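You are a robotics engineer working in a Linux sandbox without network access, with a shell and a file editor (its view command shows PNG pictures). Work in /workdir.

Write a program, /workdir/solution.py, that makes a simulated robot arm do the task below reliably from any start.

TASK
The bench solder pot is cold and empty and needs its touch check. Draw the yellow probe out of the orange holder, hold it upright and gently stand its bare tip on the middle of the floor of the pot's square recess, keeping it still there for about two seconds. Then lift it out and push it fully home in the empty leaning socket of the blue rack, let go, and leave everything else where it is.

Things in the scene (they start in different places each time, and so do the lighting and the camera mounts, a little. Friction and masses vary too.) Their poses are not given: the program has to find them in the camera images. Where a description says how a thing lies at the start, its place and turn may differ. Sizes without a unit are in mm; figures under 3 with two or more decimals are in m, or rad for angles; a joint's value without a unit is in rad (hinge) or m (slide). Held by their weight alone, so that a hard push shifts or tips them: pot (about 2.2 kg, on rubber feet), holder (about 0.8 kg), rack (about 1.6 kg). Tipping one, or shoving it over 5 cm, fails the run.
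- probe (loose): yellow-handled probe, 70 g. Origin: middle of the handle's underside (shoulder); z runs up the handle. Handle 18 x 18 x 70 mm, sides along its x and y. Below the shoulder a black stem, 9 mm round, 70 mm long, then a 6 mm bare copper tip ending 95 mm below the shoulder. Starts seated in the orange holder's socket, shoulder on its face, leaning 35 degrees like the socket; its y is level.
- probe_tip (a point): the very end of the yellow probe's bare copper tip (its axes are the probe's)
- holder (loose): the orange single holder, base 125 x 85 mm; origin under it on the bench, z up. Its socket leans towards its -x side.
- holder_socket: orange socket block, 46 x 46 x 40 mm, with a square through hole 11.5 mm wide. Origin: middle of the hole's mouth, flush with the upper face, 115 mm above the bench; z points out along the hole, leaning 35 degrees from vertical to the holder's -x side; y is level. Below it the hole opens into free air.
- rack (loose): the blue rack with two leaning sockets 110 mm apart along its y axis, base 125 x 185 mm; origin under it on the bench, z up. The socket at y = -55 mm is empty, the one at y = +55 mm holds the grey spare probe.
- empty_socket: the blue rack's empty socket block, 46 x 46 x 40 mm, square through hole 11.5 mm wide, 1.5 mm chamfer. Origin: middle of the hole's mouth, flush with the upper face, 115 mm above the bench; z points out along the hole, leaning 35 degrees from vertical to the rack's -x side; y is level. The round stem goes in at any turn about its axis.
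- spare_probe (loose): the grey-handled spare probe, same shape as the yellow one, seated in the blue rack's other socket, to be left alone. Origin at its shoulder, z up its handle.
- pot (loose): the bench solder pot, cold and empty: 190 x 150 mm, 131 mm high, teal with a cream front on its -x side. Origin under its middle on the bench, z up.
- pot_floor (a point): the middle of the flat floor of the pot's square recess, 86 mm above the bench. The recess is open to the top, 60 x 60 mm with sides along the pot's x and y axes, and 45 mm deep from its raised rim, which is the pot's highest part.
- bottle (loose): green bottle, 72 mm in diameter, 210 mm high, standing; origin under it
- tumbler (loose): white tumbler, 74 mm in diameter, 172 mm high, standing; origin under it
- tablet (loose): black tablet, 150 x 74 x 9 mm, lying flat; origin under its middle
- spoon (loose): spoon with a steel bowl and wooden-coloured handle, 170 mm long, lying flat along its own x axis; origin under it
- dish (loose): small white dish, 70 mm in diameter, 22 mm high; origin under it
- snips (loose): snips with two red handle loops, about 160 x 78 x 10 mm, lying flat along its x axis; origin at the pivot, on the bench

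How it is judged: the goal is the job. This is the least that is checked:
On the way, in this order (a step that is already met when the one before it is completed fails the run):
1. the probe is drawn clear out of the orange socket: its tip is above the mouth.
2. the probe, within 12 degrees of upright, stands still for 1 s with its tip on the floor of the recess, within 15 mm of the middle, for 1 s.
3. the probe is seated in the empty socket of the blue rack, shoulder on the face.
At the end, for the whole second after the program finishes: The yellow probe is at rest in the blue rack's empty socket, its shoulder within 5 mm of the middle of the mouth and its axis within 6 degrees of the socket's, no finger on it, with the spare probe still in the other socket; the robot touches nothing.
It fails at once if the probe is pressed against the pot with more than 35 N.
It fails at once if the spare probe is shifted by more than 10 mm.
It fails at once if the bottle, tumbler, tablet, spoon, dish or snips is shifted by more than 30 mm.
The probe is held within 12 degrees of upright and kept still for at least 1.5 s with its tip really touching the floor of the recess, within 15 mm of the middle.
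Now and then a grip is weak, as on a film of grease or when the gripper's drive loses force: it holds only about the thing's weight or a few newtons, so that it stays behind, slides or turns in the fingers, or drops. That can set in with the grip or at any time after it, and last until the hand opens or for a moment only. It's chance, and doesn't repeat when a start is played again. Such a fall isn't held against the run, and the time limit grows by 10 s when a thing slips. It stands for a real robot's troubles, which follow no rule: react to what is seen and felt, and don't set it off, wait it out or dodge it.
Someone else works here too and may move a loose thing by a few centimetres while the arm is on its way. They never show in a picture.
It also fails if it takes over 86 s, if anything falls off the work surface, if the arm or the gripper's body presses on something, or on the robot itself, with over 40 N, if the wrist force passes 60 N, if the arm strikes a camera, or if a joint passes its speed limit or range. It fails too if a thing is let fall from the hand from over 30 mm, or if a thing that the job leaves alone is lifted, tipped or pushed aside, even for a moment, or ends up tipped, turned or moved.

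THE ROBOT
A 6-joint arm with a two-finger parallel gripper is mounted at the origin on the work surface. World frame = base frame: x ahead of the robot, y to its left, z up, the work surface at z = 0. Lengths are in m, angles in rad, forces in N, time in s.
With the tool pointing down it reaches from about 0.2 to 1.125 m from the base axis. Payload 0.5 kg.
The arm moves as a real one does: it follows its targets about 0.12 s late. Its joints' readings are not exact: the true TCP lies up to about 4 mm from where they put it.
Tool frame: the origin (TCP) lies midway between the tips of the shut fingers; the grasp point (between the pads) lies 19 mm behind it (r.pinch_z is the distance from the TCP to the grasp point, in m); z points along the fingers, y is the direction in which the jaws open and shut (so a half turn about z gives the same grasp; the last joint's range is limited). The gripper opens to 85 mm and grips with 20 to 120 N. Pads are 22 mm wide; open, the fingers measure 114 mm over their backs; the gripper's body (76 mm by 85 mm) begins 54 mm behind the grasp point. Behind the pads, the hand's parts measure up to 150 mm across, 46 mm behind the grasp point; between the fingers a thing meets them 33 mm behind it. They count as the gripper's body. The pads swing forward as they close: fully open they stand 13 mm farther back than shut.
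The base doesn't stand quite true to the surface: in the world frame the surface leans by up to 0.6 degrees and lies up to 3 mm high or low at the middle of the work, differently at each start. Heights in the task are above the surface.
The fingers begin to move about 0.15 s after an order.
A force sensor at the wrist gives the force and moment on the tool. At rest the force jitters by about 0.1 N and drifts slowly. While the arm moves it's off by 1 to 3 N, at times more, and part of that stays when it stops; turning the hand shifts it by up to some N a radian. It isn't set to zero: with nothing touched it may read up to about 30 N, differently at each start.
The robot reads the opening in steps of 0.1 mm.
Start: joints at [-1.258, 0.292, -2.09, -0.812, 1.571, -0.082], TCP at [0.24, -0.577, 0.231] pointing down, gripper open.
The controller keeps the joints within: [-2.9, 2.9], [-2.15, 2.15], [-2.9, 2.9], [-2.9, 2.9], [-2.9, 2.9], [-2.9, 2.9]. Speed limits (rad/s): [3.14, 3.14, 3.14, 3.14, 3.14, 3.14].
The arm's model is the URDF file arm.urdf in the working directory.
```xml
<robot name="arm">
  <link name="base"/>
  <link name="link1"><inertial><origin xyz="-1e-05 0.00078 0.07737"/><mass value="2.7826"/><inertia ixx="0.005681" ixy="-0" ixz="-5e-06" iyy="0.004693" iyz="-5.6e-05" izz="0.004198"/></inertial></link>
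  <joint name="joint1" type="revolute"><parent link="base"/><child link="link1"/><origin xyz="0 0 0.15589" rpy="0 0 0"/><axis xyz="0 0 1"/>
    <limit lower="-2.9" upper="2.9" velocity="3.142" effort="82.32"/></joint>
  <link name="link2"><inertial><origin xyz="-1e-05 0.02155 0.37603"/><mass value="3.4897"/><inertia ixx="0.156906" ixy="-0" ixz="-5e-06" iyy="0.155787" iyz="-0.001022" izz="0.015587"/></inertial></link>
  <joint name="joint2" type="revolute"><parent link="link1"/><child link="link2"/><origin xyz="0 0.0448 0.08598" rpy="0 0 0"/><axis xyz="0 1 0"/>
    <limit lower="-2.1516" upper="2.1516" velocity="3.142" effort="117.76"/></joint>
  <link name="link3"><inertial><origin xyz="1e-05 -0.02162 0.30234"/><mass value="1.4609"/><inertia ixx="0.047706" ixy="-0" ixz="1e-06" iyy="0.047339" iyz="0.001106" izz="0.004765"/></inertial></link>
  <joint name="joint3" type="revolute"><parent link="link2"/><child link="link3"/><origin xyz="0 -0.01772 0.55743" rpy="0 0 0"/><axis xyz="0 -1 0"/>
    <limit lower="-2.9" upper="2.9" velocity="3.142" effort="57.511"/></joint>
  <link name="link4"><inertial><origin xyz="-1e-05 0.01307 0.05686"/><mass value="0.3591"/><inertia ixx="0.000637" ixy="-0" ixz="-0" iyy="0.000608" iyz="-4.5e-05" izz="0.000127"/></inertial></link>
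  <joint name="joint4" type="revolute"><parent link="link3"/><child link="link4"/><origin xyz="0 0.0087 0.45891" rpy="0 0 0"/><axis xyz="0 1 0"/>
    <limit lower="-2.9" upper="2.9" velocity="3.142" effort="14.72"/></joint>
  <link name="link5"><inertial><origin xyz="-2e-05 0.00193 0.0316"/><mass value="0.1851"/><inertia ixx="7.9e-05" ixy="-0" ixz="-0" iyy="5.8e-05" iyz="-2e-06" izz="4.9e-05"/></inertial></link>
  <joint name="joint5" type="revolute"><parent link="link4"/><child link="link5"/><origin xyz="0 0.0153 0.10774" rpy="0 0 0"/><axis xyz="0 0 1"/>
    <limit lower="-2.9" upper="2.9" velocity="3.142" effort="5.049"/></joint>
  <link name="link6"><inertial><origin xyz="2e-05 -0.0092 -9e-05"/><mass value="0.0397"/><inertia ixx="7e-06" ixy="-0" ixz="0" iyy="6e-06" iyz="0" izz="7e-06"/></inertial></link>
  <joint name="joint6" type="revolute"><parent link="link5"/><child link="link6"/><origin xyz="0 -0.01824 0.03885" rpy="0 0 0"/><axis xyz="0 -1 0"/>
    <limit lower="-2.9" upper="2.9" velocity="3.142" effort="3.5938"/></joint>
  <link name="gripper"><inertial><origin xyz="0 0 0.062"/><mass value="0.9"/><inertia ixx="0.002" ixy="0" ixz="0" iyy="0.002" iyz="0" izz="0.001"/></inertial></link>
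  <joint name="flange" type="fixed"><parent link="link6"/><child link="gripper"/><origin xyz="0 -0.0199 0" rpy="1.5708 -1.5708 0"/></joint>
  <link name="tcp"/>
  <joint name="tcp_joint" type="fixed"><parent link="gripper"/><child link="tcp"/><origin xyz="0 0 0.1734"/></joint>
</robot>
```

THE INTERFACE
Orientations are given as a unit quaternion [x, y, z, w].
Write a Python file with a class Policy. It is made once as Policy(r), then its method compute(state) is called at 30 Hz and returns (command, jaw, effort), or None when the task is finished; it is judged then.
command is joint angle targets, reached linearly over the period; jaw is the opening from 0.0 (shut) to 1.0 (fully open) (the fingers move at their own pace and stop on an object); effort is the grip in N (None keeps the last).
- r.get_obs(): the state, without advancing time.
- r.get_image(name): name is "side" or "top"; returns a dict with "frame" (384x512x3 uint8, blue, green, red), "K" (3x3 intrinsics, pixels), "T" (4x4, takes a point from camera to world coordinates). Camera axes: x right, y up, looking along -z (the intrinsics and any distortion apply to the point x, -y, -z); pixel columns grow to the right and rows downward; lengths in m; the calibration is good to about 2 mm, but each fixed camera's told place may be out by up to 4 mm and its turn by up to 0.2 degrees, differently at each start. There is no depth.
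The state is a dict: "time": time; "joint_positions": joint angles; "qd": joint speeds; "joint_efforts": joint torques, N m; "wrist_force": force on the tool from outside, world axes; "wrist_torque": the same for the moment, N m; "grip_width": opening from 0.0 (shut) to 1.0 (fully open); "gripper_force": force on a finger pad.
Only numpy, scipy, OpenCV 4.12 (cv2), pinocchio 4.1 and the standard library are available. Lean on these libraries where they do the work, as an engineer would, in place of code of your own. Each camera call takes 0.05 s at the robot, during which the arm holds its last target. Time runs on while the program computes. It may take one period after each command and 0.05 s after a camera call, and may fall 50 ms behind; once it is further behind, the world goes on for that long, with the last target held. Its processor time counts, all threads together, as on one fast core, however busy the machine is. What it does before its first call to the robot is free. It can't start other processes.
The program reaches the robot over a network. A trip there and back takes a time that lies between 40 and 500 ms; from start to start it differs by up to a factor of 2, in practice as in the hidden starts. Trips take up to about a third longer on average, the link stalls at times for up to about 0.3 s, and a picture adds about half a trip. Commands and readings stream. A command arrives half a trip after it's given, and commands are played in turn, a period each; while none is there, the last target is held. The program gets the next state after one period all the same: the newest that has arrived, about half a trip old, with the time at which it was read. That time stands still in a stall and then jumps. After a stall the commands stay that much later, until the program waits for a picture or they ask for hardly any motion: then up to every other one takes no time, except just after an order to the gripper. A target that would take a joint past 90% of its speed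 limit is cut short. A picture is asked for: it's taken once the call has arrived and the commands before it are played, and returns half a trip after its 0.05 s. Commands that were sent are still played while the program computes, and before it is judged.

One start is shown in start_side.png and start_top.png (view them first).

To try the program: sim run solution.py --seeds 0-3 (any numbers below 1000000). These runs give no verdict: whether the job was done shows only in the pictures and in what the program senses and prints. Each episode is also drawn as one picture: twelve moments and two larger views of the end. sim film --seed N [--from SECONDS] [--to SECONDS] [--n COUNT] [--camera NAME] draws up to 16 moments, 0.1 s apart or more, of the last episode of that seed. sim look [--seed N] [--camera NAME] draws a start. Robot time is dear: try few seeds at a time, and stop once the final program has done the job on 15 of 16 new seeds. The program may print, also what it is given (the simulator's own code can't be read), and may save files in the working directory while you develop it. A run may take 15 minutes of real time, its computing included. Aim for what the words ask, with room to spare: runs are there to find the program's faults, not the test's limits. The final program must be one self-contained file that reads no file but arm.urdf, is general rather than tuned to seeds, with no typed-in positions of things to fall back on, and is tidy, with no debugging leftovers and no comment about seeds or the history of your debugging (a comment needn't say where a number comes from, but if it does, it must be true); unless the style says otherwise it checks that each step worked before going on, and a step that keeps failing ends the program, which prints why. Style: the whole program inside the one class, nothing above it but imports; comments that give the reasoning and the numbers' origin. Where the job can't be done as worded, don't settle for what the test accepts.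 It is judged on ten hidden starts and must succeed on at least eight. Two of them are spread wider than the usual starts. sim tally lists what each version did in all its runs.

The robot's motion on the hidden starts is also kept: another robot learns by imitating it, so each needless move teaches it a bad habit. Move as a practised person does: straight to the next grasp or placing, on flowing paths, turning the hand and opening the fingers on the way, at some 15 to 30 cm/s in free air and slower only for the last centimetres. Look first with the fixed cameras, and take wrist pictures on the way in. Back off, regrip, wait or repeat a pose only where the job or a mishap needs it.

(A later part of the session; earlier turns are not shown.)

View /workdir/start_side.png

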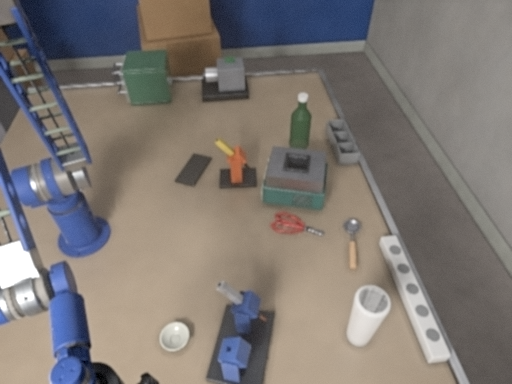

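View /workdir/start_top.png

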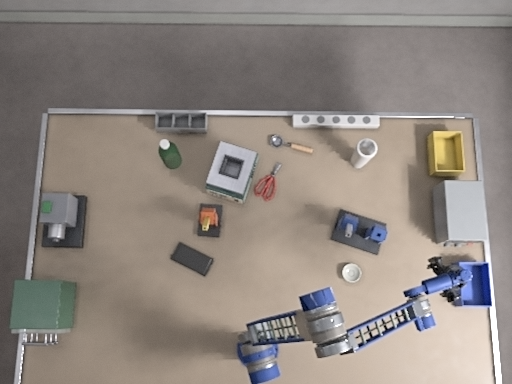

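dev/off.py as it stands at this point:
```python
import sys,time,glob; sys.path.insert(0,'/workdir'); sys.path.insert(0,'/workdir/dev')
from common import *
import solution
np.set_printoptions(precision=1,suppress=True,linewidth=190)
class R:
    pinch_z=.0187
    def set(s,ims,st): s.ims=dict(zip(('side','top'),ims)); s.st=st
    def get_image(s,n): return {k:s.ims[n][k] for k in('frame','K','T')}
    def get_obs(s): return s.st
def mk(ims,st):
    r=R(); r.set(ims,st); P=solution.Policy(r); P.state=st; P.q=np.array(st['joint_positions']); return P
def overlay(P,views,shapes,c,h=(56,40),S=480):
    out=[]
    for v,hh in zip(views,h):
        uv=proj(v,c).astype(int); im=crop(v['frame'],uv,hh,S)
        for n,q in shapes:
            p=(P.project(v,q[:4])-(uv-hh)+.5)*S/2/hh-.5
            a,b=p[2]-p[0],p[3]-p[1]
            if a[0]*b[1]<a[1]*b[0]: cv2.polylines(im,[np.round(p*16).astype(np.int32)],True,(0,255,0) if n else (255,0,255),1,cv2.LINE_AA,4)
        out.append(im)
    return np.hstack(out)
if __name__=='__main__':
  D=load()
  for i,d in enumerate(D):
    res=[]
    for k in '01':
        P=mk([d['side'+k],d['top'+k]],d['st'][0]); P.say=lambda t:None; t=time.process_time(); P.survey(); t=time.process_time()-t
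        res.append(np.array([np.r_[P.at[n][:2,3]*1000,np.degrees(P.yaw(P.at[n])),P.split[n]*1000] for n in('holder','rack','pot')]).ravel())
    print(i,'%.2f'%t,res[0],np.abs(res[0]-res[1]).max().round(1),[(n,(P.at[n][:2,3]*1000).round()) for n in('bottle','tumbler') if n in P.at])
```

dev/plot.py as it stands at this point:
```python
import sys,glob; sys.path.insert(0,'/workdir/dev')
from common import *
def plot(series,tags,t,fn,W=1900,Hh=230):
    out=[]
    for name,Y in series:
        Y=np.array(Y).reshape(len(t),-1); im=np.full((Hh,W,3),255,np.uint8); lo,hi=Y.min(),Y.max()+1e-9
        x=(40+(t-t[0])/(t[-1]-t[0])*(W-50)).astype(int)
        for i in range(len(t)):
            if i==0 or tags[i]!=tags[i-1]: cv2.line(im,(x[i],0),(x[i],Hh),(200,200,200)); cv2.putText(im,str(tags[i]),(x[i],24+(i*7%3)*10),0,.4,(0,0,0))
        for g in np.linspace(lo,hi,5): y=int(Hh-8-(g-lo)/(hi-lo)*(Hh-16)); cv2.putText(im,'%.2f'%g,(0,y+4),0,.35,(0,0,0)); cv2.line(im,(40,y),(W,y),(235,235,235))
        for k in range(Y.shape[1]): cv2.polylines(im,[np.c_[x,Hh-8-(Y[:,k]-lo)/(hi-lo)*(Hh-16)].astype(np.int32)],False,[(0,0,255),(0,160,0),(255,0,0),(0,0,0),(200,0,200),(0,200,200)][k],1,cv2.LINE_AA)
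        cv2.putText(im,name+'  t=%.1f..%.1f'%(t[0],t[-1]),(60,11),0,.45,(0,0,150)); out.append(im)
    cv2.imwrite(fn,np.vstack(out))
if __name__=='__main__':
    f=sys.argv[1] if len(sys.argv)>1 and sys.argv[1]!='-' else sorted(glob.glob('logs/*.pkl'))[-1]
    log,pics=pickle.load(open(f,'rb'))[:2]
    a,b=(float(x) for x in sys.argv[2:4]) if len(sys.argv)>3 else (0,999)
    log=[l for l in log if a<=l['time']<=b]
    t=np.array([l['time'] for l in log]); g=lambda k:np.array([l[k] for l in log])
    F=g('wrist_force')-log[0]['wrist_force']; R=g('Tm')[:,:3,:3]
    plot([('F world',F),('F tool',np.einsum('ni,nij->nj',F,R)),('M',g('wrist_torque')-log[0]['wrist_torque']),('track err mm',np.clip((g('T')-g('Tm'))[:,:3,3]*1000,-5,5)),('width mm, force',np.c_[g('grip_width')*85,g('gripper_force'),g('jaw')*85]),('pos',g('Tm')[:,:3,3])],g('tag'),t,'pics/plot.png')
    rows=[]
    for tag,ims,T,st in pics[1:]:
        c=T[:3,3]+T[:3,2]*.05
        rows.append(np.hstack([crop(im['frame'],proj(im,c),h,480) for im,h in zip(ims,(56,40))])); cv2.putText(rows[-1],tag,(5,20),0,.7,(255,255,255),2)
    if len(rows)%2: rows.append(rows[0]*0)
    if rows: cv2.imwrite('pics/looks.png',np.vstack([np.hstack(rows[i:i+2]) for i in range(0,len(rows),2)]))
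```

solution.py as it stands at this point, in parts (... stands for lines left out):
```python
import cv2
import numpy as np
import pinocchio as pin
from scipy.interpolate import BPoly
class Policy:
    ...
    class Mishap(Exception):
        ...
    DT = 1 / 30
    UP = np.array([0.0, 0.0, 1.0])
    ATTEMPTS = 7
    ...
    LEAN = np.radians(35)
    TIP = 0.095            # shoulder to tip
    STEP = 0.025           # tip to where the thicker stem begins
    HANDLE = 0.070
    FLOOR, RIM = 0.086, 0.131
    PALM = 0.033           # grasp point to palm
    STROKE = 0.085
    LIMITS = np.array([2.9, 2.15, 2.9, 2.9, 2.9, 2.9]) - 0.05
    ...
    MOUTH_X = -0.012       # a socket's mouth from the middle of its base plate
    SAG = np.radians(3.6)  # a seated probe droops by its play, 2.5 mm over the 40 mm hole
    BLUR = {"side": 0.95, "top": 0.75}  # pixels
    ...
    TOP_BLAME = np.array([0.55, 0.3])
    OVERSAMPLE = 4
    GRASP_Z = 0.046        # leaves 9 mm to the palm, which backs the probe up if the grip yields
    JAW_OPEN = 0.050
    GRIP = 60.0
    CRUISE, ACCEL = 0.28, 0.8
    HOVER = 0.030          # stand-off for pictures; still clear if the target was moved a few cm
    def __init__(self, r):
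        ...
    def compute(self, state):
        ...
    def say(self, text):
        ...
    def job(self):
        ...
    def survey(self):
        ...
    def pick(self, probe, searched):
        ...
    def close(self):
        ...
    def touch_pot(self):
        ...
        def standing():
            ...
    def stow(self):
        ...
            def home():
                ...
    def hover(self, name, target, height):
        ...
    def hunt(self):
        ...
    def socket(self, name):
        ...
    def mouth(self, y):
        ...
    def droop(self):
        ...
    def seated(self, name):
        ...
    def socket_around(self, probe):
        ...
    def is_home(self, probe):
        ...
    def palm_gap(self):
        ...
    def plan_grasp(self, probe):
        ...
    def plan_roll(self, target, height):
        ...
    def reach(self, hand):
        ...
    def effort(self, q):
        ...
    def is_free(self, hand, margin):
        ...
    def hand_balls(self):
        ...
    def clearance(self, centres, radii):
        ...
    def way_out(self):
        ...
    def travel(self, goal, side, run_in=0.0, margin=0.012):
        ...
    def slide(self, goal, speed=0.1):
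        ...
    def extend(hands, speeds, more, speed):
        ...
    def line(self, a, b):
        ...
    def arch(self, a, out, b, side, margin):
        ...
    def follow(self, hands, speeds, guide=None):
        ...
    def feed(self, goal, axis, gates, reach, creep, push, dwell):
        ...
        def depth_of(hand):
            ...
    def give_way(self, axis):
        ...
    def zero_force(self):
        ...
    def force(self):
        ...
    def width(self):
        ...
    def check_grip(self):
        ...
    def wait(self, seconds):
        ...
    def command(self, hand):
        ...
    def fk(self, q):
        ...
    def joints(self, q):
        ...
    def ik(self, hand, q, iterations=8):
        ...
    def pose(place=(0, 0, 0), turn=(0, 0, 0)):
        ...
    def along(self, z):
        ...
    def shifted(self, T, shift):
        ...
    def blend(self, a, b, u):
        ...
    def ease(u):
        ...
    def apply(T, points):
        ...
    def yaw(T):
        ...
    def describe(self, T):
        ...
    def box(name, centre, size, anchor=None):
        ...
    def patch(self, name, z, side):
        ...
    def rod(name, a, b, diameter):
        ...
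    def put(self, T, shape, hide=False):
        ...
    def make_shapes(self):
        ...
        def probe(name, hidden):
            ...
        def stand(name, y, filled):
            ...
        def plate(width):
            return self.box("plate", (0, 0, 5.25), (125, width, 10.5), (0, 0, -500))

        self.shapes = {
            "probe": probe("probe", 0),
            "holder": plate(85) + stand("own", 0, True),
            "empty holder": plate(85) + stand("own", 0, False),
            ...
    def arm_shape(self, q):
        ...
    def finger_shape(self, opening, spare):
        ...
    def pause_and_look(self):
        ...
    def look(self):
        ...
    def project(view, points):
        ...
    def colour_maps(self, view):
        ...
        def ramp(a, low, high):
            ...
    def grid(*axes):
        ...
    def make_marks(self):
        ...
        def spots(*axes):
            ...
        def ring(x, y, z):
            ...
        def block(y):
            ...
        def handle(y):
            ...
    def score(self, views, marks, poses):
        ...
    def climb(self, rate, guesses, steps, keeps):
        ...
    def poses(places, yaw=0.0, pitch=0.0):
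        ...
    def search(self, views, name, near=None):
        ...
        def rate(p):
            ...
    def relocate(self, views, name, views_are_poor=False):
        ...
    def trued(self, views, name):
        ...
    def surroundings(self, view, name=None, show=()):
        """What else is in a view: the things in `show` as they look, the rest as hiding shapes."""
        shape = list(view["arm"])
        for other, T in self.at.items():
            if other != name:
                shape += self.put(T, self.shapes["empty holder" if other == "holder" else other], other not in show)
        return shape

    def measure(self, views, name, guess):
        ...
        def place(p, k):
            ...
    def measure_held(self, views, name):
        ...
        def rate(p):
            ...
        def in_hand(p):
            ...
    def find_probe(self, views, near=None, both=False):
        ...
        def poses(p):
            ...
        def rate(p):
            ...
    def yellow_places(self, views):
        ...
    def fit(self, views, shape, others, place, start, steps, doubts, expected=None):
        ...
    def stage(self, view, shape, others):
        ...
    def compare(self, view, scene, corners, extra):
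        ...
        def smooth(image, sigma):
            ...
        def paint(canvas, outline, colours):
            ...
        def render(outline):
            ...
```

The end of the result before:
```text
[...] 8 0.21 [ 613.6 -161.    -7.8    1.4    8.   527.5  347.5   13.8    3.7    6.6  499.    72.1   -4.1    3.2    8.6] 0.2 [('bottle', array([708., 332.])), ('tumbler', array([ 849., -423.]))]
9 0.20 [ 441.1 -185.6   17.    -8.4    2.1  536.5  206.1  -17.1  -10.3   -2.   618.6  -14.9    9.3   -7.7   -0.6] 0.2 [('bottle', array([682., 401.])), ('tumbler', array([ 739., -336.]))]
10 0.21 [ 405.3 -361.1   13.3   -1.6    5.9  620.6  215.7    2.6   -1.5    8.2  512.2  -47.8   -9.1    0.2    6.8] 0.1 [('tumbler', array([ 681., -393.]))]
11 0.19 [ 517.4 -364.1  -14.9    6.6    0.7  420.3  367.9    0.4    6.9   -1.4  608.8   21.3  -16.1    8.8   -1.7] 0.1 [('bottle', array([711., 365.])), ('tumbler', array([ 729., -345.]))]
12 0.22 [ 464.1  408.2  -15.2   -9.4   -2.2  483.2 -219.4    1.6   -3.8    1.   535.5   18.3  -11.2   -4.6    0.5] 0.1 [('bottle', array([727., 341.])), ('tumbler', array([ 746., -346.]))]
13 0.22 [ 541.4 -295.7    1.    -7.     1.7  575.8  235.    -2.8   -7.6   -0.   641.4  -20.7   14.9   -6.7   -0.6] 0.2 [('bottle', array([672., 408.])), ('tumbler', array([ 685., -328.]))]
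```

```bash
cd /workdir; cat > dev/off2.py <<'E'
from off import *
log,pics=pickle.load(open(sorted(glob.glob('logs/e*.pkl'))[0],'rb'))
tag,ims,T,st=pics[0]; P=mk(ims,st); P.survey()
rows=[]
G=None
for tag,ims,T,st in pics[1:]:
    P.r.set(ims,st); P.state=st; P.q=np.array(st['joint_positions']); t=time.process_time(); views=P.look()
    name={'pre':'holder','at':'holder','drawn':'holder','abovepot':'pot'}.get(tag,'rack')
    if tag=='drawn':
        P.held=np.linalg.inv(pics[2][2])@P.seated('holder'); P.shapes['holder']=P.shapes['empty holder']
    ok=P.relocate(views,name); t1=time.process_time()
    print(tag,ok,P.describe(P.at[name]),P.split[name]*1000,'%.2f'%(t1-t))
    sh=P.put(P.at[name],P.shapes[name])
    if P.held is not None:
        pr=P.measure_held(views,name); print('  held',P.held[:3,3]*1000,np.degrees(P.held[:2,2]),'%.2f'%(time.process_time()-t1))
        if name=='rack': print('  tip',P.apply(np.linalg.inv(P.socket('rack'))@pr,-.095*P.UP)*1000)
        sh=sh+P.put(pr,P.shapes['probe'][:7]+P.shapes['probe'][7::4])
    else:
        pr=P.find_probe(views); print('  found',None if pr is None else (np.linalg.inv(P.seated('holder'))@pr)[:3,2:].T*1000,'%.2f'%(time.process_time()-t1))
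    rows.append(overlay(P,P.trued(views,name),sh+views[0]['arm'][:6]+views[0]['arm'][6::2],T[:3,3]+T[:3,2]*.05))
rows.append(rows[0]*0)
cv2.imwrite('pics/looks.png',np.vstack([np.hstack(rows[i:i+2]) for i in range(0,len(rows)-1,2)]))
np.set_printoptions(precision=2)
for d in load():
    P=mk([d['side0'],d['top0']],d['st'][0]); v=P.look(); o=[]
    for n in('bottle','tumbler'):
        T,s=P.search(v,n); o+=[T[:2,3],P.score(v,P.marks[n],T[None])[:,0]]
    print(*o)
E
export OMP_NUM_THREADS=1 OPENBLAS_NUM_THREADS=1; python dev/off2.py
```

View /workdir/pics/looks.png

```text
  0.3 s  pot at [606.4 -16.4   0. ] mm, turned -0.4 deg
  0.3 s  holder at [550.7 405.4   0. ] mm, turned -17.4 deg
  0.3 s  rack at [ 599.8 -273.     0. ] mm, turned 10.1 deg
pre True [550.6 405.3   0. ] mm, turned -17.2 deg [-0.1  4.7] 0.05
  found [[ 339.7 -610.1 -715.8]
 [  -3.4    7.3   67.6]] 0.05
at True [550.4 404.8   0. ] mm, turned -16.2 deg [-0.4  5.1] 0.06
  found [[ 717.  -661.4  220.1]
 [ -28.9   29.6   31.7]] 0.04
drawn True [552.6 403.7   0. ] mm, turned -16.6 deg [-0.9  4.7] 0.04
  held [ 0.3 -1.2 27.7] [ 0.9 -0.1] 0.04
abovepot True [606.8 -15.6   0. ] mm, turned -1.0 deg [3.3 2.7] 0.06
  held [ 3.6 -3.6 30. ] [0.7 0.4] 0.03
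prerack True [ 599.6 -273.2    0. ] mm, turned 10.0 deg [3.1 3.6] 0.06
  held [ 1.7 -0.1 27.3] [0.2 0.9] 0.06
  tip [ 1.5  0.3 15.9]
in1 True [ 599.4 -273.2    0. ] mm, turned 10.1 deg [3.1 3.5] 0.07
  held [-0.3 -0.  28.3] [-1.   1.3] 0.05
  tip [  1.7   2.7 -16.5]
in2 True [ 601.6 -273.8    0. ] mm, turned 11.5 deg [3.8 4. ] 0.06
  held [-7.3  6.7 14.2] [24.3  1.4] 0.04
  tip [-46.8  -5.2 -74. ]
[0.65 0.37] [0.99 0.7 ] [ 0.71 -0.3 ] [0.52 0.47]
[0.69 0.36] [0.94 0.56] [ 0.72 -0.31] [0.92 0.41]
[0.74 0.38] [0.97 0.82] [ 0.74 -0.32] [0.94 0.55]
[0.67 0.35] [0.87 0.51] [ 0.71 -0.32] [0.85 0.69]
[0.72 0.37] [0.88 0.45] [ 0.68 -0.35] [0.91 0.42]
[0.74 0.31] [0.61 0.38] [ 0.72 -0.4 ] [0.86 0.5 ]
[0.68 0.32] [0.73 0.49] [ 0.73 -0.34] [0.85 0.44]
[0.66 0.31] [0.7  0.51] [ 0.84 -0.4 ] [0.56 0.56]
[0.71 0.33] [0.76 0.31] [ 0.85 -0.42] [0.54 0.72]
[0.69 0.4 ] [0.64 0.37] [ 0.74 -0.34] [0.8  0.57]
[0.73 0.38] [0.55 0.35] [ 0.68 -0.39] [0.93 0.41]
[0.71 0.37] [0.91 0.68] [ 0.73 -0.34] [0.92 0.45]
[0.73 0.34] [0.96 0.73] [ 0.74 -0.35] [0.88 0.66]
[0.67 0.41] [0.99 0.38] [ 0.69 -0.33] [0.9  0.52]
```

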